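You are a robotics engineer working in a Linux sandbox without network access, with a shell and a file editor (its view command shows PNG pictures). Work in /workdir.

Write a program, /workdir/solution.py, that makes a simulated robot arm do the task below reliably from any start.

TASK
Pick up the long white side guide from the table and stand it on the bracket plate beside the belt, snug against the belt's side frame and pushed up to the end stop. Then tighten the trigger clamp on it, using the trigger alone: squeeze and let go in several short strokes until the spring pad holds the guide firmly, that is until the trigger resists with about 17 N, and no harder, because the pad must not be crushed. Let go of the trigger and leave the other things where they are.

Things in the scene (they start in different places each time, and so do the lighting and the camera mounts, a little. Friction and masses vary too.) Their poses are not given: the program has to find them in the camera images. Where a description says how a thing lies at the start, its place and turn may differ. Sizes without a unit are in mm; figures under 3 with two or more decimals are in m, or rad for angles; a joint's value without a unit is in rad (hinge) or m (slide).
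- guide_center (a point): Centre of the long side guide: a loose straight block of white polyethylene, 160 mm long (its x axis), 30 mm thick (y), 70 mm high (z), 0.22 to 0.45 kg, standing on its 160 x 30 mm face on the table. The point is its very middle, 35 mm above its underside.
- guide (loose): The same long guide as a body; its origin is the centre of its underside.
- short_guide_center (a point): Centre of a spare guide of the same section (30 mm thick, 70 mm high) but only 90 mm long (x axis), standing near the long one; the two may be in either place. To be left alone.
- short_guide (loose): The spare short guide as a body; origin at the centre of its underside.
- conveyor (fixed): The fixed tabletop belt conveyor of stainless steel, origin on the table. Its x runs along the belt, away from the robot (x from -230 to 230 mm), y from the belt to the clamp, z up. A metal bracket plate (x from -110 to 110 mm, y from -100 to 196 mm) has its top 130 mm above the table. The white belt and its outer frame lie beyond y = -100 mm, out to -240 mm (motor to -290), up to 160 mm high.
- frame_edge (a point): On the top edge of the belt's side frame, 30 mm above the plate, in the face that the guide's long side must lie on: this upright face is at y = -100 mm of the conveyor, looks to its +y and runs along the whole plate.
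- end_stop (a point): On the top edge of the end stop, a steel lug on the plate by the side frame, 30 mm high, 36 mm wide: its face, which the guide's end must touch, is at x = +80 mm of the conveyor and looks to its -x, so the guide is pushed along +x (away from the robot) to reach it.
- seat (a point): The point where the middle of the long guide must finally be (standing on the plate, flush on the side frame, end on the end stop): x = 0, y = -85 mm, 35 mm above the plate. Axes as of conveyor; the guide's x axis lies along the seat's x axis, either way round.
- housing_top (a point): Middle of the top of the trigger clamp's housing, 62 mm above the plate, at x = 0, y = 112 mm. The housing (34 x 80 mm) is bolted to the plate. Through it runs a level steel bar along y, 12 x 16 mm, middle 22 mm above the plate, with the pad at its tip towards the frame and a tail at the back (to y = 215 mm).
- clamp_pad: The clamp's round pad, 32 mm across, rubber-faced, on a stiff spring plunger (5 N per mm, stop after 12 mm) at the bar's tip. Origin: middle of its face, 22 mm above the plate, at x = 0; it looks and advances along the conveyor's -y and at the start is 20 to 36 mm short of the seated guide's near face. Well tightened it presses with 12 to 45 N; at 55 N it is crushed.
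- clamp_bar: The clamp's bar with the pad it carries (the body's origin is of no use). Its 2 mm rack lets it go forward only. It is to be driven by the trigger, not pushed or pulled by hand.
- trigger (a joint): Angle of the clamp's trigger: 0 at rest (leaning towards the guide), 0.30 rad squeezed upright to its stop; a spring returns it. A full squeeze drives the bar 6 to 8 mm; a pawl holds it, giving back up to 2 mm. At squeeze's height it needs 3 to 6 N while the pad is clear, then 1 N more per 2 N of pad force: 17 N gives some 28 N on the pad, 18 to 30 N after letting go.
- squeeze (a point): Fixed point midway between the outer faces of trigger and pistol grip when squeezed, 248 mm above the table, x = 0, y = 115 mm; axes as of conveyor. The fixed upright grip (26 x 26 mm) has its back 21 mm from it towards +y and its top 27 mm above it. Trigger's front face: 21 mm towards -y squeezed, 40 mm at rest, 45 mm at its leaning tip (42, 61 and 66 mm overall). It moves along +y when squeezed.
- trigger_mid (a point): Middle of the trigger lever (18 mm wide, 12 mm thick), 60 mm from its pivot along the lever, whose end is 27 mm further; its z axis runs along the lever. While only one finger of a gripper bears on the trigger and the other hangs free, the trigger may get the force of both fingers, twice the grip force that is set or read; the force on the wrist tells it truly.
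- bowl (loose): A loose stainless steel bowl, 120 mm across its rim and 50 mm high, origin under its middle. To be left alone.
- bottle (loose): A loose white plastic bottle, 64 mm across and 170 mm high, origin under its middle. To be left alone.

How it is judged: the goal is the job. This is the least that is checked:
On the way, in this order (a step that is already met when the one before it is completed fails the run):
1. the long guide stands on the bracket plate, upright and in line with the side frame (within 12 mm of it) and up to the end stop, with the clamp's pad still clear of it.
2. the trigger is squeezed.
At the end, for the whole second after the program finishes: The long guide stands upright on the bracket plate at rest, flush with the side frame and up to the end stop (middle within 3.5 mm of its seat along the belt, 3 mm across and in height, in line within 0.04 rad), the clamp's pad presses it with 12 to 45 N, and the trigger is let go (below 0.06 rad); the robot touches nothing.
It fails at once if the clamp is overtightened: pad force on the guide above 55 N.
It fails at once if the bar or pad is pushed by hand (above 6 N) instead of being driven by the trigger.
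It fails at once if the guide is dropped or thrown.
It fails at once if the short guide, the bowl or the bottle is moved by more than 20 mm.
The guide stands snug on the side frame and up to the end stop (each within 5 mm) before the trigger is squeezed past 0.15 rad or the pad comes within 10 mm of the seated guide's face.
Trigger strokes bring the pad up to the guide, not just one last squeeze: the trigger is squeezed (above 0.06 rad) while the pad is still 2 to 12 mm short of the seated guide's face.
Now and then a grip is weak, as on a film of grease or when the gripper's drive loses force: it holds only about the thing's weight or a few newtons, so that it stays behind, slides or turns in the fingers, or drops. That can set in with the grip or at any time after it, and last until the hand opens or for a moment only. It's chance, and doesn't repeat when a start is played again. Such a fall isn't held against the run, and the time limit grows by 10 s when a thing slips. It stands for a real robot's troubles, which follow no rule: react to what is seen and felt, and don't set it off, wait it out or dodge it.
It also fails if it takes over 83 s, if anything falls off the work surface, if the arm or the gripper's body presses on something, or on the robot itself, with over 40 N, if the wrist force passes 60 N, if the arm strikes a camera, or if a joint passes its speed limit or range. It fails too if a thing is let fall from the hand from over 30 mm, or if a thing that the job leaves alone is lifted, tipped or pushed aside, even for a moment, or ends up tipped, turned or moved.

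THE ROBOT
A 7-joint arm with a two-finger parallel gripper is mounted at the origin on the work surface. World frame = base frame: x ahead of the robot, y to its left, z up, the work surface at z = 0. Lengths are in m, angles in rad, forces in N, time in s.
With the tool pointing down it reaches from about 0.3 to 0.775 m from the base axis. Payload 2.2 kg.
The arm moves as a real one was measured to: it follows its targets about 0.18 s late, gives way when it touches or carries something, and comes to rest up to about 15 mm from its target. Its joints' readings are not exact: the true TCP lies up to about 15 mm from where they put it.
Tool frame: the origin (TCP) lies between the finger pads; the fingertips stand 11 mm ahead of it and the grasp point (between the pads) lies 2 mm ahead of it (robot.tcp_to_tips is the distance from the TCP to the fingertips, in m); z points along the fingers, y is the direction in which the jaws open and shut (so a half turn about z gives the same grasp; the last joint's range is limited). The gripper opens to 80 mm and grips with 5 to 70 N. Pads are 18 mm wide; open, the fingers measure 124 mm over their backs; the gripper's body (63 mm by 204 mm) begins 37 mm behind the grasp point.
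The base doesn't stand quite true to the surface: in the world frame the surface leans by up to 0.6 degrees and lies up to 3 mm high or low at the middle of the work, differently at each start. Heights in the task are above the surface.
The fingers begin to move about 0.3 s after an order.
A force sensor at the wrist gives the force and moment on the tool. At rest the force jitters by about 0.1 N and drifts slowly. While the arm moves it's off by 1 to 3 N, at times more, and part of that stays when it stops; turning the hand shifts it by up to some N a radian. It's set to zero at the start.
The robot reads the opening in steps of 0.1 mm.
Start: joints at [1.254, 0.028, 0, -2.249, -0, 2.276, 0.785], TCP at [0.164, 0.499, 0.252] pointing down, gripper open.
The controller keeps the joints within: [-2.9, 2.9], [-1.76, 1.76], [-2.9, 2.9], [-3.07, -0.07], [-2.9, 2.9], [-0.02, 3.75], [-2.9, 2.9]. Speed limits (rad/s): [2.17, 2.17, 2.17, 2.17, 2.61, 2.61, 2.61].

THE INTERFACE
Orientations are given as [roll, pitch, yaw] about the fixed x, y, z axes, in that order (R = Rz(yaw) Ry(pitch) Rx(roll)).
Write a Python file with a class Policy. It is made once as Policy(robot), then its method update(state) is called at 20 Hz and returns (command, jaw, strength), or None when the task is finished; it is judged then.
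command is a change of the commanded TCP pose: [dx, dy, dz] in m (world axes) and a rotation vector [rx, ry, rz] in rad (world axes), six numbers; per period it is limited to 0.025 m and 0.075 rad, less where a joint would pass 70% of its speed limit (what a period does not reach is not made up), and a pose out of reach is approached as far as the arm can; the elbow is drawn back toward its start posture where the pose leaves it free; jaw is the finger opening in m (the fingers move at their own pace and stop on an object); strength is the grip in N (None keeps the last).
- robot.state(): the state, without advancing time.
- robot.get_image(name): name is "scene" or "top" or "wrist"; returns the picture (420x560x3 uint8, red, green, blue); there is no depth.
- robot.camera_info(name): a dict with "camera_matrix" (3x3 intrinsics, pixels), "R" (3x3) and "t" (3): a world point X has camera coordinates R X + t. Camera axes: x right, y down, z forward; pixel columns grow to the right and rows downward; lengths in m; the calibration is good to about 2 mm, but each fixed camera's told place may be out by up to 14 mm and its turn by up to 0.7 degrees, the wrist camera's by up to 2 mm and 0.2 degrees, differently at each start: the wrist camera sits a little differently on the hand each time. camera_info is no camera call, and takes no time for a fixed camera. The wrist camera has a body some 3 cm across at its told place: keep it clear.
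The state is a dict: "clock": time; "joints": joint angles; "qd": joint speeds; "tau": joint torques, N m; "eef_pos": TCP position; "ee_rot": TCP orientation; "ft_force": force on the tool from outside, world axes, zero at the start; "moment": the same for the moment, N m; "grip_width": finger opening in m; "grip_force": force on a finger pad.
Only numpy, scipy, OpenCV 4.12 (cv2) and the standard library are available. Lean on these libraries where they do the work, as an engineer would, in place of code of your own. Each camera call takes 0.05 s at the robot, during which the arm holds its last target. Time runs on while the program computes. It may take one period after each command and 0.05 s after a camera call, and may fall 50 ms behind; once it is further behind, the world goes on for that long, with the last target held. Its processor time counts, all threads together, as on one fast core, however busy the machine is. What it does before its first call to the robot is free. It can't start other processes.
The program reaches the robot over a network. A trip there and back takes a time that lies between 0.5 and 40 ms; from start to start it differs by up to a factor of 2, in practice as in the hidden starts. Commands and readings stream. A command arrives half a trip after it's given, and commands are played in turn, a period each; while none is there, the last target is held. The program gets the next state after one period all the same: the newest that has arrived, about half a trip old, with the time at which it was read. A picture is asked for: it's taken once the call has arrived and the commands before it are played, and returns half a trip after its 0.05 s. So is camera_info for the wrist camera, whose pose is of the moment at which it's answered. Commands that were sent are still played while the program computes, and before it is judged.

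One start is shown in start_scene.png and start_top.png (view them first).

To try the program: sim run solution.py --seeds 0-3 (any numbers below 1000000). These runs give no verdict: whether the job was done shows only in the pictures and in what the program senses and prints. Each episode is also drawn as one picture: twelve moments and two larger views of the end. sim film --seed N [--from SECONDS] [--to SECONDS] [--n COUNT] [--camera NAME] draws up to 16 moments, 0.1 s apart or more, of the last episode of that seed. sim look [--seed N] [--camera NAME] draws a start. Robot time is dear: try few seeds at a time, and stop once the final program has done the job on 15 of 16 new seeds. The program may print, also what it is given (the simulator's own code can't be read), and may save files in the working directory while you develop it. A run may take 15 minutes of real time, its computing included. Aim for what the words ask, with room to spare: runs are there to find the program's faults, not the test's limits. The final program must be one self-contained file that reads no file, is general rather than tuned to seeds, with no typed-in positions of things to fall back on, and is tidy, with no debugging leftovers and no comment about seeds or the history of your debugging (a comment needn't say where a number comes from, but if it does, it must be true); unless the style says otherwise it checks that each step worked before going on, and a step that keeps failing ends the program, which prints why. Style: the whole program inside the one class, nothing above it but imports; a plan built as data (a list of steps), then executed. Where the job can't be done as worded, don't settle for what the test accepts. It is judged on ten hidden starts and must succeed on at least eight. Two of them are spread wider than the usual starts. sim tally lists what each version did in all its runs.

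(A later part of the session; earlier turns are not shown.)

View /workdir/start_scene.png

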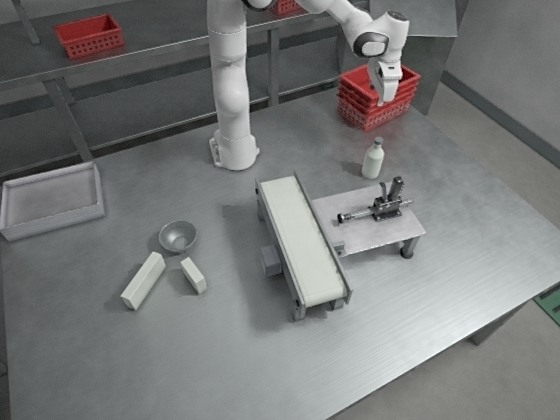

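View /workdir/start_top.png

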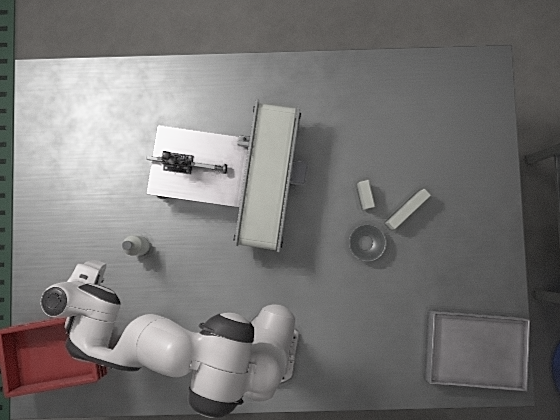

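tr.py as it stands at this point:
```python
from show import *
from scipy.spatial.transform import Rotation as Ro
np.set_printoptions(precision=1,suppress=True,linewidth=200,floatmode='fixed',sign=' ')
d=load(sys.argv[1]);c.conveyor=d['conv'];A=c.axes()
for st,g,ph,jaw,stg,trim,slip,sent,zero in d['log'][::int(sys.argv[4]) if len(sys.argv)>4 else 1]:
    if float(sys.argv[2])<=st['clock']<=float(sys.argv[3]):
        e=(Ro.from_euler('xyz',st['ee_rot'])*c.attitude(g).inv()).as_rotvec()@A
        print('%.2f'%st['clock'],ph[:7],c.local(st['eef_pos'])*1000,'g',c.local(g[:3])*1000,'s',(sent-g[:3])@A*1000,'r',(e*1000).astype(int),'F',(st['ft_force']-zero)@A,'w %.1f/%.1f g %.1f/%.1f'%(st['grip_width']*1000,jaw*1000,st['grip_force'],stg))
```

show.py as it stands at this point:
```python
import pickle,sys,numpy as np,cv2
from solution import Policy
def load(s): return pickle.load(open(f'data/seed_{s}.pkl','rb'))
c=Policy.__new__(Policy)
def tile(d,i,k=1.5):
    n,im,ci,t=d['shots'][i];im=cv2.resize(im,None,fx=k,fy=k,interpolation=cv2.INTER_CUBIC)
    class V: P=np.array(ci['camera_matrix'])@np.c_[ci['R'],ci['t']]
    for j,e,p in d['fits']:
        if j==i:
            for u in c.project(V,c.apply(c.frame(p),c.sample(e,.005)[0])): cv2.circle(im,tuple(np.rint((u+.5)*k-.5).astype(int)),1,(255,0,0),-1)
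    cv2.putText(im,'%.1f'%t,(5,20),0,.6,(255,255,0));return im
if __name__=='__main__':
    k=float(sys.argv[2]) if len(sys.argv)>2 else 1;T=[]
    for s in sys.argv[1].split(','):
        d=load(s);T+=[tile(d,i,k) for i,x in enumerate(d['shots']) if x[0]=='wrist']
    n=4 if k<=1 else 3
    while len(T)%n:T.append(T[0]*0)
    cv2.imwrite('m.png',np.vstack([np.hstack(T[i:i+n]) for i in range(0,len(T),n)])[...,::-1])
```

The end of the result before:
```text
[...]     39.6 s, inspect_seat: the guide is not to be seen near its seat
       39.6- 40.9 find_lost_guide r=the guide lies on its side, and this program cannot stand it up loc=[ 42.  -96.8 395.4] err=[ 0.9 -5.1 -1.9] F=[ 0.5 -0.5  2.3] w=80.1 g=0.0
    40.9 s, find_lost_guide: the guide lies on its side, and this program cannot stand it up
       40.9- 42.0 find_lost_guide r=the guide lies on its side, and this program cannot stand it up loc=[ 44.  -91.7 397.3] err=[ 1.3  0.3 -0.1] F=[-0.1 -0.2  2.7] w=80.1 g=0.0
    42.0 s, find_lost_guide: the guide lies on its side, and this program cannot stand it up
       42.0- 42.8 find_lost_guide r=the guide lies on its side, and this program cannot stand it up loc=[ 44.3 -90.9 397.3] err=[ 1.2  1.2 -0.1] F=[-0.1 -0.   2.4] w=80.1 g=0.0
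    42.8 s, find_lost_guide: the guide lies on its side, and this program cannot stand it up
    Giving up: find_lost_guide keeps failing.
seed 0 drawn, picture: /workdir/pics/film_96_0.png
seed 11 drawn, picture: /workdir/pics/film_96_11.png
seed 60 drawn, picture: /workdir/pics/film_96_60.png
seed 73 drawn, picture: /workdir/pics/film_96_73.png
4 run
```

```bash
cd /workdir; python3 tr.py 11 11 14 1; python3 tr.py 60 11.5 18 2; python3 - <<'E'
from show import *
d=load(60)
for l in d['log'][::6]:
    if 6<l[0]['clock']<19: print(round(l[0]['clock'],1),np.round(l[0]['joints'],2))
E
python3 show.py 0,73,60; sim film --seed 60 --from 11 --to 23 --n 12
```

View /workdir/m.png

```text
11.02 grasp [ -41.3 -364.7   57.4] g [ -39.6 -365.7   45.8] s [ 4.3 -0.7  1.7] r [-6 -5  4] F [-0.2 -0.2 -0.7] w 59.9/60.0 g 0.0/60.0
11.07 grasp [ -41.5 -363.8   55.0] g [ -39.6 -365.7   45.8] s [ 4.1 -1.1  1.4] r [-6 -4  4] F [-0.4 -0.1  0.2] w 59.9/60.0 g 0.0/60.0
11.12 grasp [ -41.7 -363.0   52.8] g [ -39.6 -365.7   45.8] s [ 4.0 -1.7  1.0] r [-6 -3  3] F [-0.2 -0.2 -0.7] w 59.9/60.0 g 0.0/60.0
11.17 grasp [ -41.9 -362.4   50.9] g [ -39.6 -365.7   45.8] s [ 3.8 -2.3  0.7] r [-6 -3  3] F [-0.5  0.7 -0.3] w 59.9/60.0 g 0.0/60.0
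11.22 grasp [ -42.1 -362.0   49.5] g [ -39.6 -365.7   45.8] s [ 3.7 -2.9  0.3] r [-5 -2  2] F [ 0.1 -0.1 -0.0] w 59.9/60.0 g 0.0/60.0
11.27 grasp [ -42.2 -361.9   48.5] g [ -39.6 -365.7   45.8] s [ 3.5 -3.6  0.0] r [-4 -2  2] F [ 0.4  0.1 -0.5] w 59.9/60.0 g 0.0/60.0
11.32 grasp [ -42.3 -362.1   48.0] g [ -39.6 -365.7   45.8] s [ 3.3 -4.2 -0.2] r [-3 -2  0] F [ 0.1  0.1 -0.2] w 59.9/60.0 g 0.0/60.0
11.37 grasp [ -42.2 -362.7   47.7] g [ -39.6 -365.7   45.8] s [ 3.1 -4.7 -0.5] r [-2 -2  0] F [ 0.0  0.1 -0.2] w 59.9/60.0 g 0.0/60.0
11.42 grasp [ -42.2 -363.4   47.6] g [ -39.6 -365.7   45.8] s [ 3.0 -5.0 -0.7] r [-1 -2 -2] F [-0.6 -0.2 -0.4] w 59.9/60.0 g 0.0/60.0
11.47 grasp [ -42.2 -364.3   47.5] g [ -39.6 -365.7   45.8] s [ 2.9 -5.1 -0.9] r [ 0 -3 -4] F [-0.0  0.4 -0.5] w 59.9/60.0 g 0.0/60.0
11.52 grasp [ -42.2 -365.1   47.5] g [ -39.6 -365.7   45.8] s [ 2.9 -5.0 -1.2] r [ 0 -3 -6] F [ 0.0  0.1 -0.2] w 59.9/60.0 g 0.0/60.0
11.57 grasp [ -42.3 -365.9   47.3] g [ -39.6 -365.7   45.8] s [ 2.9 -4.7 -1.4] r [ 0 -3 -7] F [-0.2  0.1 -0.3] w 59.9/60.0 g 0.0/60.0
11.62 grasp [ -42.3 -366.6   47.2] g [ -39.6 -365.7   45.8] s [ 3.0 -4.2 -1.6] r [ 0 -4 -7] F [-0.1  0.1 -0.3] w 59.9/60.0 g 0.0/60.0
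11.67 grasp [ -42.4 -367.2   46.9] g [ -39.6 -365.7   45.8] s [ 3.2 -3.4 -1.8] r [ 0 -3 -6] F [ 0.1 -0.2 -0.5] w 59.9/0.0 g 0.0/60.0
11.72 grasp [ -42.5 -367.5   46.6] g [ -39.6 -365.7   45.8] s [ 3.4 -3.1 -1.9] r [ 0 -3 -4] F [ 0.4 -0.2  0.1] w 59.9/0.0 g 0.0/60.0
11.77 grasp [ -42.5 -367.5   46.3] g [ -39.6 -365.7   45.8] s [ 3.5 -2.8 -1.9] r [ 0 -3 -1] F [ 0.2  0.2  0.0] w 59.9/0.0 g 0.0/60.0
11.82 grasp [ -42.5 -367.3   45.9] g [ -39.6 -365.7   45.8] s [ 3.6 -2.6 -2.0] r [-1 -2  1] F [ 0.4 -0.2  0.0] w 59.9/0.0 g 0.0/60.0
11.87 grasp [ -42.3 -366.9   45.6] g [ -39.6 -365.7   45.8] s [ 3.7 -2.4 -2.0] r [-1 -2  4] F [-0.3 -0.1  0.2] w 59.9/0.0 g 0.0/60.0
11.92 grasp [ -42.2 -366.4   45.3] g [ -39.6 -365.7   45.8] s [ 3.8 -2.2 -2.0] r [-2 -2  7] F [-0.2  0.0 -0.2] w 59.9/0.0 g 0.0/60.0
11.97 grasp [ -42.0 -365.8   45.1] g [ -39.6 -365.7   45.8] s [ 4.0 -2.1 -1.9] r [-2 -2 10] F [-0.3  0.3  0.2] w 59.9/0.0 g 0.0/60.0
12.02 grasp [ -41.8 -365.3   44.9] g [ -39.6 -365.7   45.8] s [ 4.1 -2.0 -1.9] r [-2 -2 12] F [ 0.2  0.3  0.3] w 59.3/0.0 g 0.0/60.0
12.07 grasp [ -41.6 -365.0   44.8] g [ -39.6 -365.7   45.8] s [ 4.3 -2.1 -1.8] r [-1 -1 12] F [-0.1  0.2 -0.2] w 55.9/0.0 g 0.0/60.0
12.12 grasp [ -41.4 -364.7   44.7] g [ -39.6 -365.7   45.8] s [ 4.4 -2.1 -1.7] r [-1 -1 12] F [ 0.0  0.3  0.2] w 51.5/0.0 g 0.0/60.0
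12.17 grasp [ -41.2 -364.6   44.6] g [ -39.6 -365.7   45.8] s [ 4.5 -2.2 -1.6] r [  0   0  10] F [-0.2  0.2  0.0] w 46.8/0.0 g 0.0/60.0
12.22 grasp [ -41.1 -364.6   44.6] g [ -39.6 -365.7   45.8] s [ 4.7 -2.3 -1.5] r [ 0  0  8] F [ 0.1 -1.2 -0.5] w 41.9/0.0 g 0.3/60.0
12.27 grasp [ -41.0 -364.9   44.7] g [ -39.6 -365.7   45.8] s [ 4.8 -2.4 -1.3] r [ 0  1  6] F [-0.7  0.4  0.3] w 38.2/0.0 g 45.7/60.0
12.32 grasp [ -40.8 -365.1   44.8] g [ -39.6 -365.7   45.8] s [ 5.0 -2.4 -1.2] r [ 0  1  3] F [-0.0  0.1 -0.4] w 38.0/0.0 g 45.8/60.0
12.37 grasp [ -40.8 -365.1   44.7] g [ -39.6 -365.7   45.8] s [ 5.1 -2.5 -1.0] r [ 1  2  1] F [-0.1 -0.2 -0.4] w 38.0/0.0 g 45.8/60.0
12.42 let_go [ -40.7 -365.1   44.7] g [ -39.6 -365.7   45.8] s [ 5.3 -2.6 -0.8] r [ 1  3  0] F [ 0.0 -0.1 -0.6] w 38.0/0.0 g 45.8/60.0
12.47 let_go [ -40.7 -365.1   44.7] g [ -39.6 -365.7   45.8] s [ 5.4 -2.7 -0.6] r [ 2  3 -1] F [ 0.0 -0.0 -0.8] w 38.0/0.0 g 45.8/60.0
12.52 let_go [ -40.6 -365.1   44.7] g [ -39.6 -365.7   45.8] s [ 5.6 -2.9 -0.4] r [ 2  4 -2] F [-0.2 -0.0 -0.9] w 38.0/0.0 g 45.8/60.0
12.57 let_go [ -40.6 -365.1   44.8] g [ -39.6 -365.7   45.8] s [ 5.8 -3.0 -0.2] r [ 3  4 -3] F [-0.2 -0.0 -1.1] w 38.0/0.0 g 45.8/60.0
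12.62 let_go [ -40.6 -365.1   44.8] g [ -39.6 -365.7   45.8] s [ 6.0 -3.1  0.1] r [ 3  4 -3] F [-0.3 -0.1 -1.1] w 38.0/60.0 g 45.7/60.0
12.67 let_go [ -40.6 -365.1   44.8] g [ -39.6 -365.7   45.8] s [ 6.2 -3.2  0.3] r [ 3  4 -3] F [-0.3 -0.0 -1.6] w 38.0/60.0 g 45.7/60.0
12.72 let_go [ -40.6 -365.2   44.8] g [ -39.6 -365.7   45.8] s [ 6.5 -3.4  0.6] r [ 3  5 -3] F [-0.1  0.1 -1.6] w 38.0/60.0 g 45.7/60.0
12.77 let_go [ -40.6 -365.2   44.8] g [ -39.6 -365.7   45.8] s [ 6.7 -3.5  0.9] r [ 4  4 -2] F [-0.1  0.1 -1.7] w 38.0/60.0 g 45.7/60.0
12.82 let_go [ -40.6 -365.2   44.8] g [ -39.6 -365.7   45.8] s [ 7.0 -3.6  1.1] r [ 4  4 -2] F [-0.0  0.1 -1.8] w 38.0/60.0 g 45.6/60.0
12.87 let_go [ -40.6 -365.3   44.8] g [ -39.6 -365.7   45.8] s [ 7.2 -3.7  1.4] r [ 4  4 -1] F [-0.1  0.1 -2.0] w 38.0/60.0 g 45.6/60.0
12.92 let_go [ -40.6 -365.3   44.8] g [ -39.6 -365.7   45.8] s [ 7.4 -3.8  1.7] r [ 4  4  0] F [-0.4  0.0 -2.3] w 38.0/60.0 g 45.6/60.0
12.97 let_go [ -40.4 -365.4   45.0] g [ -39.6 -365.7   45.8] s [ 7.6 -3.9  1.9] r [ 4  4  0] F [-0.1 -0.6 -1.5] w 38.9/60.0 g 4.0/60.0
13.02 let_go [ -39.8 -365.6   45.4] g [ -39.6 -365.7   45.8] s [ 7.6 -4.1  2.0] r [ 4  2  0] F [-0.1 -0.1 -0.0] w 42.2/60.0 g 0.0/60.0
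13.07 let_go [ -39.1 -365.7   45.9] g [ -39.6 -365.7   45.8] s [ 7.5 -4.2  1.9] r [ 3  1  1] F [-0.5 -0.3 -0.1] w 46.5/60.0 g 0.0/60.0
13.12 let_go [ -38.5 -365.9   46.4] g [ -39.6 -365.7   45.8] s [ 7.1 -4.3  1.8] r [ 3  0  1] F [-0.3 -0.1  0.3] w 51.4/60.0 g 0.0/60.0
13.17 let_go [ -38.0 -366.0   46.7] g [ -39.6 -365.7   45.8] s [ 6.7 -4.3  1.5] r [ 3 -1  2] F [ 0.0  0.1  0.2] w 56.1/60.0 g 0.0/60.0
13.22 let_go [ -37.6 -366.1   47.0] g [ -39.6 -365.7   45.8] s [ 6.1 -4.4  1.2] r [ 3 -1  2] F [-0.1 -0.0  0.1] w 58.6/60.0 g 0.0/60.0
13.27 let_go [ -37.5 -366.2   47.1] g [ -39.6 -365.7   45.8] s [ 5.6 -4.4  0.8] r [ 2 -2  1] F [-0.3 -0.1 -0.1] w 59.5/60.0 g 0.0/60.0
13.32 let_go [ -37.3 -366.4   47.2] g [ -39.6 -365.7   45.8] s [ 4.9 -4.3  0.5] r [ 2 -2  1] F [-0.2  0.1 -0.3] w 59.8/60.0 g 0.0/60.0
13.37 let_go [ -37.2 -366.6   47.3] g [ -39.6 -365.7   45.8] s [ 4.3 -4.2  0.0] r [ 1 -2  1] F [-0.1  0.1 -0.5] w 59.9/60.0 g 0.0/60.0
13.42 let_go [ -37.2 -366.8   47.4] g [ -39.6 -365.7   45.8] s [ 3.7 -4.0 -0.4] r [ 1 -3  0] F [ 0.0  0.2 -0.5] w 59.9/60.0 g 0.0/60.0
13.47 let_go [ -37.1 -367.1   47.4] g [ -39.7 -366.1   46.8] s [ 2.8 -4.2  1.6] r [ 0 -3  0] F [-0.3  0.2 -0.3] w 59.9/60.0 g 0.0/60.0
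13.52 let_go [ -37.1 -367.3   47.5] g [ -40.0 -367.4   49.8] s [-0.1 -3.4  0.6] r [ 0 -3  0] F [-0.1 -0.2  0.0] w 59.9/60.0 g 0.0/60.0
13.57 let_go [ -37.1 -367.5   47.5] g [ -40.5 -369.2   54.2] s [-0.6 -4.4  0.5] r [ 0 -3 -1] F [-0.2 -0.1 -0.1] w 59.9/60.0 g 0.0/60.0
13.62 let_go [ -37.1 -367.6   47.5] g [ -41.1 -371.4   59.6] s [-0.7 -4.4  0.4] r [ 0 -2 -1] F [-0.4  0.1 -0.5] w 59.9/60.0 g 0.0/60.0
13.67 let_go [ -37.2 -368.0   47.5] g [ -41.7 -373.9   65.6] s [-0.8 -4.3  0.5] r [ 0 -2 -2] F [-0.1 -0.0 -0.4] w 59.9/60.0 g 0.0/60.0
13.72 let_go [ -37.5 -368.8   47.5] g [ -42.4 -376.5   71.9] s [-0.9 -4.3  0.5] r [-1  0 -3] F [-0.1  0.2 -0.1] w 59.9/60.0 g 0.0/60.0
13.77 let_go [ -37.9 -370.2   47.7] g [ -43.0 -379.0   77.9] s [-0.9 -4.3  0.6] r [-3  0 -5] F [-0.4  0.7 -0.5] w 59.9/60.0 g 0.0/60.0
13.82 let_go [ -38.3 -372.1   48.7] g [ -43.6 -381.3   83.3] s [-1.0 -4.3  0.7] r [-4  1 -7] F [-1.1  0.6 -0.5] w 59.9/60.0 g 0.0/60.0
13.87 let_go [ -38.7 -374.2   51.0] g [ -44.0 -383.1   87.7] s [-1.1 -4.3  0.7] r [-4  2 -8] F [ 0.5  0.5 -1.1] w 59.9/60.0 g 0.0/60.0
13.92 let_go [ -39.0 -376.5   54.8] g [ -44.3 -384.3   90.7] s [-1.1 -4.3  0.8] r [-3  2 -9] F [ 0.2  0.9 -1.0] w 59.9/60.0 g 0.0/60.0
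13.97 let_go [ -39.2 -379.1   59.8] g [ -44.5 -384.8   91.7] s [-1.3 -4.3  0.8] r [-2  2 -9] F [ 1.0  1.2 -1.2] w 59.9/60.0 g 0.0/60.0
11.51 grasp [ -36.0 -359.2   72.5] g [ -36.6 -355.9   57.2] s [-4.9  3.6 -6.8] r [ 7 -1  4] F [-0.6  0.1 -0.1] w 59.9/60.0 g 0.0/60.0
11.61 grasp [ -36.0 -355.2   66.1] g [ -35.9 -353.4   51.6] s [-5.1  3.6 -7.3] r [ 10   0   4] F [-0.1 -0.1  0.5] w 59.9/60.0 g 0.0/60.0
11.71 grasp [ -36.7 -351.2   58.7] g [ -35.4 -351.2   47.0] s [-5.2  3.4 -7.3] r [ 13   2   4] F [-0.9  0.5 -0.1] w 59.9/60.0 g 0.0/60.0
11.81 grasp [ -37.1 -347.8   51.3] g [ -35.0 -349.8   43.8] s [-5.2  3.0 -7.3] r [ 15   4   4] F [-0.5  0.3 -1.0] w 59.9/60.0 g 0.0/60.0
11.91 grasp [ -37.1 -345.2   45.3] g [ -34.8 -349.2   42.7] s [-5.1  2.2 -6.9] r [ 16   4   3] F [-0.3  0.2 -0.1] w 59.9/60.0 g 0.0/60.0
12.01 grasp [ -37.0 -343.5   41.1] g [ -34.8 -349.2   42.7] s [-4.4 -0.4 -4.6] r [ 16   5   3] F [-0.0  0.0 -0.1] w 59.9/60.0 g 0.0/60.0
12.11 grasp [ -36.8 -342.9   39.3] g [ -34.8 -349.2   42.7] s [-3.4 -3.8 -1.5] r [ 14   4   3] F [-0.4  0.1 -0.0] w 59.9/60.0 g 0.0/60.0
12.21 grasp [ -36.4 -344.0   39.3] g [ -34.8 -349.2   42.7] s [-3.4 -5.2 -0.4] r [ 9  3  2] F [ 0.1  0.1  0.2] w 59.9/60.0 g 0.0/60.0
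12.31 grasp [ -36.0 -345.4   39.4] g [ -34.8 -349.2   42.7] s [-3.8 -5.5  0.0] r [ 3  1  2] F [ 0.1  0.2  0.1] w 59.9/60.0 g 0.0/60.0
12.41 grasp [ -35.9 -346.3   39.8] g [ -34.8 -349.2   42.7] s [-4.3 -5.2  0.4] r [ 0  1  2] F [-0.1 -0.0  0.1] w 59.9/60.0 g 0.0/60.0
12.51 grasp [ -35.8 -346.9   40.3] g [ -34.8 -349.2   42.7] s [-4.6 -4.8  0.7] r [-2  1  3] F [ 0.1 -0.1 -0.2] w 59.9/0.0 g 0.0/60.0
12.61 grasp [ -35.8 -347.3   40.6] g [ -34.8 -349.2   42.7] s [-5.0 -4.3  1.0] r [-3  1  3] F [-0.2 -0.1 -0.0] w 59.9/0.0 g 0.0/60.0
12.71 grasp [ -35.7 -347.4   40.8] g [ -34.8 -349.2   42.7] s [-5.1 -4.1  1.3] r [-4  1  3] F [-0.0 -0.1 -0.1] w 59.9/0.0 g 0.0/60.0
12.81 grasp [ -35.7 -347.5   40.8] g [ -34.8 -349.2   42.7] s [-5.0 -4.5  1.7] r [-4  1  3] F [-0.2 -0.1 -0.0] w 58.9/0.0 g 0.0/60.0
12.91 grasp [ -35.7 -347.5   40.9] g [ -34.8 -349.2   42.7] s [-4.8 -4.8  2.0] r [-4  1  3] F [ 0.0 -0.1 -0.1] w 50.8/0.0 g 0.0/60.0
13.01 grasp [ -35.4 -347.6   41.3] g [ -34.8 -349.2   42.7] s [-4.8 -5.2  2.3] r [-4  0  3] F [-0.2  0.9  0.1] w 41.0/0.0 g 0.4/60.0
13.11 grasp [ -35.4 -347.9   41.6] g [ -34.8 -349.2   42.7] s [-4.9 -5.5  2.5] r [-4  0  3] F [-0.0  0.2 -1.8] w 38.2/0.0 g 45.3/60.0
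13.21 grasp [ -35.9 -348.2   41.6] g [ -34.8 -349.2   42.7] s [-4.7 -5.7  2.7] r [-4  0  3] F [ 0.0 -3.8 -0.2] w 36.6/0.0 g 0.0/60.0
13.31 grasp [ -36.3 -348.6   42.1] g [ -34.8 -349.2   42.7] s [-4.3 -5.6  2.8] r [-3  0  2] F [ 0.3  0.3 -2.0] w 29.7/0.0 g 34.6/60.0
13.41 carry [ -36.6 -348.8   42.1] g [ -35.0 -349.7   43.7] s [-4.3 -6.2  3.4] r [-2  0  2] F [ 0.1  0.0  0.1] w 29.7/0.0 g 32.9/60.0
13.51 carry [ -36.7 -348.7   42.1] g [ -35.9 -353.4   51.7] s [ -4.7 -10.6  11.2] r [-2  0  2] F [ 0.1 -0.2  0.0] w 29.7/0.0 g 32.9/60.0
13.61 carry [ -36.7 -349.1   42.7] g [ -37.7 -360.1   66.2] s [ -6.9 -12.2  10.8] r [-2  0  2] F [-0.2  0.3 -1.1] w 29.7/0.0 g 32.9/60.0
13.71 carry [ -36.9 -352.9   47.8] g [ -40.0 -369.1   85.8] s [ -7.9 -12.8  10.6] r [-5 -2  2] F [-0.8  0.7 -2.0] w 29.7/0.0 g 32.9/60.0
13.81 carry [ -38.6 -360.1   59.1] g [ -42.8 -379.8  109.0] s [ -9.1 -13.2  10.3] r [-7 -1  2] F [-0.9 -0.8 -1.0] w 29.7/0.0 g 32.9/60.0
13.91 carry [ -42.0 -369.4   76.5] g [ -45.9 -391.4  134.2] s [ -9.3 -13.0  10.4] r [-8  2  3] F [-1.4 -0.2 -2.7] w 29.7/0.0 g 32.9/60.0
14.01 carry [ -46.3 -379.9   99.5] g [ -49.0 -403.3  160.1] s [-10.1 -11.8   6.6] r [-8  6  5] F [-0.6 -0.0 -2.4] w 29.7/0.0 g 32.9/60.0
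14.11 carry [ -51.0 -390.4  127.3] g [ -52.0 -414.8  185.1] s [-11.0 -10.6   1.7] r [-5  9  7] F [ 0.4  0.0 -0.3] w 29.7/0.0 g 32.9/60.0
14.21 carry [ -55.4 -399.5  155.4] g [ -54.7 -425.3  207.8] s [-11.1 -10.6   1.7] r [-2 14  8] F [ 0.8 -1.1  2.5] w 29.7/0.0 g 32.9/60.0
14.31 carry [ -59.0 -406.1  176.0] g [ -57.0 -433.9  226.6] s [-9.7 -9.5  1.9] r [-3 21 13] F [ 0.2 -0.9  1.5] w 29.7/0.0 g 32.9/60.0
14.41 carry [ -61.7 -410.2  190.2] g [ -58.3 -436.9  240.2] s [-6.7 -7.2  1.9] r [-5 25 13] F [-0.3 -1.1 -0.4] w 29.7/0.0 g 32.9/60.0
14.51 carry [ -64.6 -413.3  202.9] g [ -58.2 -431.3  247.3] s [ -6.3 -11.3   6.2] r [-2 21  6] F [-0.1 -0.2 -0.2] w 29.7/0.0 g 32.9/60.0
14.61 carry [ -67.7 -416.0  216.2] g [ -56.8 -417.9  248.4] s [ -4.8 -10.7   6.9] r [ 6 12 -6] F [ 1.9  0.9 -0.9] w 29.7/0.0 g 32.9/60.0
14.71 carry [ -71.8 -417.8  229.4] g [ -55.0 -400.2  249.2] s [-3.5 -5.8  3.4] r [ 21   4 -19] F [-0.5 -1.4 -0.1] w 29.7/0.0 g 32.9/60.0
14.81 carry [ -73.4 -415.2  238.0] g [ -52.7 -378.9  250.2] s [-7.4 -8.3  2.1] r [ 46  -2 -27] F [-0.8 -2.1 -0.3] w 29.7/0.0 g 32.9/60.0
14.91 carry [ -70.0 -407.2  238.6] g [ -50.2 -354.8  251.3] s [-7.3 -8.1  2.1] r [ 75   1 -43] F [-1.7 -1.8  1.0] w 29.7/0.0 g 32.9/60.0
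15.01 carry [ -59.9 -397.6  234.6] g [ -47.5 -328.5  252.5] s [-7.3 -8.1  2.2] r [ 94   9 -54] F [-1.6 -0.8  0.6] w 29.7/0.0 g 32.9/60.0
15.11 carry [ -45.1 -386.4  232.4] g [ -44.6 -300.6  253.8] s [-7.3 -8.0  2.2] r [107  14 -58] F [-0.1 -2.1  0.9] w 29.7/0.0 g 32.9/60.0
15.21 carry [ -28.8 -373.9  234.7] g [ -41.6 -271.8  255.1] s [-7.3 -8.0  2.3] r [116  20 -59] F [-0.6 -0.7  0.3] w 29.7/0.0 g 32.9/60.0
15.31 carry [ -12.4 -360.6  240.2] g [ -38.6 -242.9  256.5] s [-7.3 -8.1  2.3] r [122  28 -59] F [ 0.3 -0.8 -0.3] w 29.7/0.0 g 32.9/60.0
15.41 carry [   4.1 -346.5  245.7] g [ -35.6 -214.3  257.8] s [-7.3 -8.1  2.4] r [127  35 -59] F [-1.2  0.3  1.2] w 29.7/0.0 g 32.9/60.0
15.51 carry [  20.3 -331.5  250.5] g [ -32.7 -186.9  259.1] s [-7.3 -8.2  2.4] r [131  45 -58] F [ 0.4 -2.2 -0.5] w 29.7/0.0 g 32.9/60.0
15.61 carry [  36.1 -315.5  255.0] g [ -30.0 -161.2  260.3] s [-7.4 -8.3  2.5] r [134  56 -56] F [-1.0 -1.2 -0.3] w 29.7/0.0 g 32.9/60.0
15.71 carry [  51.4 -298.9  259.9] g [ -27.6 -138.0  261.3] s [-7.4 -8.3  2.5] r [135  68 -53] F [-0.9 -0.9 -1.7] w 29.7/0.0 g 32.9/60.0
15.81 carry [  65.9 -282.2  264.9] g [ -25.5 -117.8  262.3] s [-7.4 -8.4  2.6] r [133  80 -49] F [ 1.4 -0.8 -1.2] w 29.7/0.0 g 32.9/60.0
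15.91 carry [  79.0 -266.0  269.8] g [ -23.8 -101.4  263.0] s [-7.4 -8.4  2.6] r [127  90 -44] F [-0.0 -0.6 -1.6] w 29.7/0.0 g 32.9/60.0
16.01 carry [  90.4 -251.1  274.1] g [-22.6 -89.4 263.6] s [-7.4 -8.4  2.6] r [119  99 -37] F [ 0.9  0.2  1.1] w 29.7/0.0 g 32.9/60.0
16.11 carry [  99.7 -238.2  277.7] g [-21.8 -82.4 263.8] s [-7.5 -8.3  2.5] r [109 107 -30] F [ 0.8 -0.5  0.8] w 29.7/0.0 g 32.9/60.0
16.21 carry [ 106.7 -228.1  280.3] g [-21.7 -80.7 259.3] s [-7.6 -8.1  2.3] r [ 96 113 -21] F [ 0.1  0.8 -0.3] w 29.7/0.0 g 32.9/60.0
16.31 carry [ 111.1 -221.5  281.9] g [-21.7 -80.3 250.4] s [-7.8 -7.6  2.0] r [ 87 117 -14] F [ 0.4  0.4 -0.1] w 29.7/0.0 g 32.9/60.0
16.41 carry [ 112.9 -218.8  281.8] g [-21.7 -79.9 241.8] s [-8.0 -7.3  1.7] r [ 82 120 -11] F [ 0.0 -0.1 -0.3] w 29.7/0.0 g 32.9/60.0
16.51 carry [ 112.9 -219.1  279.8] g [-21.7 -79.7 238.0] s [-8.2 -6.9  1.5] r [ 81 123 -11] F [-0.3 -0.5  0.0] w 29.7/0.0 g 32.9/60.0
16.61 carry [ 113.8 -220.0  274.2] g [-21.7 -79.7 238.0] s [-8.4 -6.4  1.1] r [ 80 124 -12] F [-0.0 -0.1  0.6] w 29.7/0.0 g 32.9/60.0
16.71 carry [ 115.0 -220.7  267.1] g [-21.7 -79.7 238.0] s [-8.8 -5.7  0.5] r [ 79 125 -12] F [-0.0 -1.5 -0.2] w 29.7/0.0 g 32.9/60.0
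16.81 carry [ 115.6 -221.2  262.1] g [-21.7 -79.7 238.0] s [-9.3 -4.7 -0.3] r [ 79 126 -13] F [ 0.5 -1.7 -0.1] w 29.7/0.0 g 32.9/60.0
16.91 carry [ 116.1 -221.5  260.4] g [-21.7 -79.7 238.0] s [-9.9 -3.7 -1.1] r [ 78 126 -13] F [-0.1 -0.3 -0.5] w 29.7/0.0 g 32.9/60.0
17.01 carry [ 116.6 -221.9  260.5] g [-21.7 -79.7 238.0] s [-10.4  -2.7  -1.9] r [ 76 124 -13] F [-0.1 -0.4  0.2] w 29.7/0.0 g 32.9/60.0
17.11 carry [ 117.1 -222.4  260.7] g [-21.7 -79.7 238.0] s [-10.9  -1.6  -2.7] r [ 74 121 -13] F [-0.2 -0.1 -0.4] w 29.7/0.0 g 32.9/60.0
17.21 carry [ 117.7 -222.6  260.8] g [-21.7 -79.7 238.0] s [-11.4  -0.6  -3.5] r [ 72 119 -13] F [-0.6 -0.4 -0.0] w 29.7/0.0 g 32.9/60.0
17.31 carry [ 118.6 -222.5  261.0] g [-21.7 -79.7 238.0] s [-11.9   0.4  -4.3] r [ 68 118 -12] F [-0.2 -0.8 -0.2] w 29.7/0.0 g 32.9/60.0
17.41 carry [ 119.6 -222.2  261.2] g [-21.7 -79.7 238.0] s [-12.4   1.4  -5.1] r [ 65 117 -11] F [-0.2 -0.5  0.0] w 29.7/0.0 g 32.9/60.0
17.51 carry [ 120.6 -221.9  261.2] g [-21.7 -79.7 238.0] s [-12.8   2.6  -5.9] r [ 61 116 -10] F [ 0.3 -0.8  0.5] w 29.7/0.0 g 32.9/60.0
17.61 carry [ 121.7 -221.6  261.0] g [-21.7 -79.7 238.0] s [-13.1   3.9  -6.7] r [ 57 114  -8] F [-0.2 -0.6  0.1] w 29.7/0.0 g 32.9/60.0
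17.71 carry [ 122.7 -221.3  260.6] g [-21.7 -79.7 238.0] s [-13.4   5.3  -7.5] r [ 54 113  -7] F [ 0.0 -0.7  0.1] w 29.7/0.0 g 32.9/60.0
17.81 carry [ 123.8 -221.0  260.1] g [-21.7 -79.7 238.0] s [-13.6   6.8  -8.3] r [ 52 111  -6] F [-0.1 -0.7  0.0] w 29.7/0.0 g 32.9/60.0
18.00 seat [ 126.0 -220.0  259.2] g [-21.7 -79.7 237.4] s [-13.8   8.3  -9.1] r [ 49 107  -3] F [ 0.2  0.3  0.1] w 29.7/0.0 g 32.9/60.0
6.1 [ 0.1   0.18 -0.37 -1.84  0.08  2.01  0.33]
6.4 [-0.07  0.36 -0.38 -1.7   0.15  2.04  0.22]
6.7 [-0.22  0.56 -0.35 -1.51  0.19  2.04  0.17]
7.0 [-0.3   0.66 -0.3  -1.39  0.2   2.01  0.16]
7.3 [-0.33  0.66 -0.26 -1.36  0.2   2.    0.16]
7.6 [-0.35  0.66 -0.24 -1.36  0.17  2.    0.16]
8.1 [-0.37  0.66 -0.21 -1.35  0.14  2.    0.18]
8.4 [-0.45  0.7  -0.15 -1.28  0.17  1.9   0.16]
8.7 [-0.61  0.9  -0.06 -0.97  0.27  1.64  0.08]
9.0 [-0.66  1.06 -0.02 -0.75  0.3   1.55  0.07]
9.3 [-0.65  1.06  0.01 -0.82  0.3   1.65  0.07]
9.6 [-0.65  1.05  0.03 -0.95  0.3   1.76  0.05]
9.9 [-0.65  1.04  0.05 -1.01  0.29  1.81  0.05]
10.2 [-0.66  1.03  0.05 -1.02  0.27  1.81  0.05]
10.5 [-0.67  1.03  0.07 -1.03  0.27  1.81  0.05]
10.8 [-0.68  1.03  0.08 -1.03  0.26  1.81  0.04]
11.1 [-0.68  1.03  0.09 -1.04  0.25  1.81  0.04]
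11.4 [-0.69  1.03  0.1  -1.05  0.24  1.82  0.04]
11.7 [-0.69  1.03  0.11 -1.1   0.24  1.86  0.04]
12.0 [-0.69  1.03  0.12 -1.14  0.23  1.9   0.04]
12.3 [-0.69  1.04  0.12 -1.14  0.23  1.92  0.04]
12.6 [-0.69  1.03  0.12 -1.14  0.22  1.92  0.04]
12.9 [-0.69  1.03  0.12 -1.14  0.22  1.92  0.04]
13.2 [-0.69  1.03  0.12 -1.14  0.22  1.92  0.04]
13.5 [-0.69  1.03  0.12 -1.13  0.22  1.92  0.04]
13.8 [-0.7   1.03  0.12 -1.09  0.22  1.87  0.04]
14.1 [-0.73  1.03  0.12 -0.91  0.19  1.68  0.06]
14.4 [-0.74  1.11  0.15 -0.61  0.14  1.45  0.09]
14.7 [-0.76  1.14  0.19 -0.46  0.11  1.34  0.11]
15.0 [-0.7   1.27  0.16 -0.2   0.11  1.21  0.13]
15.3 [-0.59  1.3   0.12 -0.12  0.09  1.2   0.15]
15.6 [-0.47  1.29  0.08 -0.09  0.06  1.2   0.18]
15.9 [-0.36  1.28  0.05 -0.08  0.02  1.2   0.21]
16.2 [-0.28  1.27  0.03 -0.08 -0.    1.2   0.24]
16.5 [-0.26  1.27  0.02 -0.08 -0.01  1.2   0.24]
16.8 [-0.26  1.29  0.01 -0.08 -0.01  1.22  0.24]
17.1 [-0.26  1.3   0.01 -0.08 -0.01  1.23  0.24]
17.4 [-0.25  1.3   0.01 -0.08 -0.02  1.24  0.24]
17.7 [-0.25  1.3   0.01 -0.08 -0.02  1.25  0.24]
18.1 [-0.24  1.3   0.01 -0.08 -0.02  1.27  0.24]
18.4 [-0.24  1.31  0.01 -0.08 -0.02  1.28  0.24]
18.7 [-0.24  1.33  0.01 -0.08 -0.02  1.3   0.24]
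picture: /workdir/pics/part_0_60.png
```

```text
read_image /workdir/m.png failed: ret.returncode=1, ret.stderr=b'convert: the picture is 2240x4620 pixels; each side may be at most 4096\n'
```

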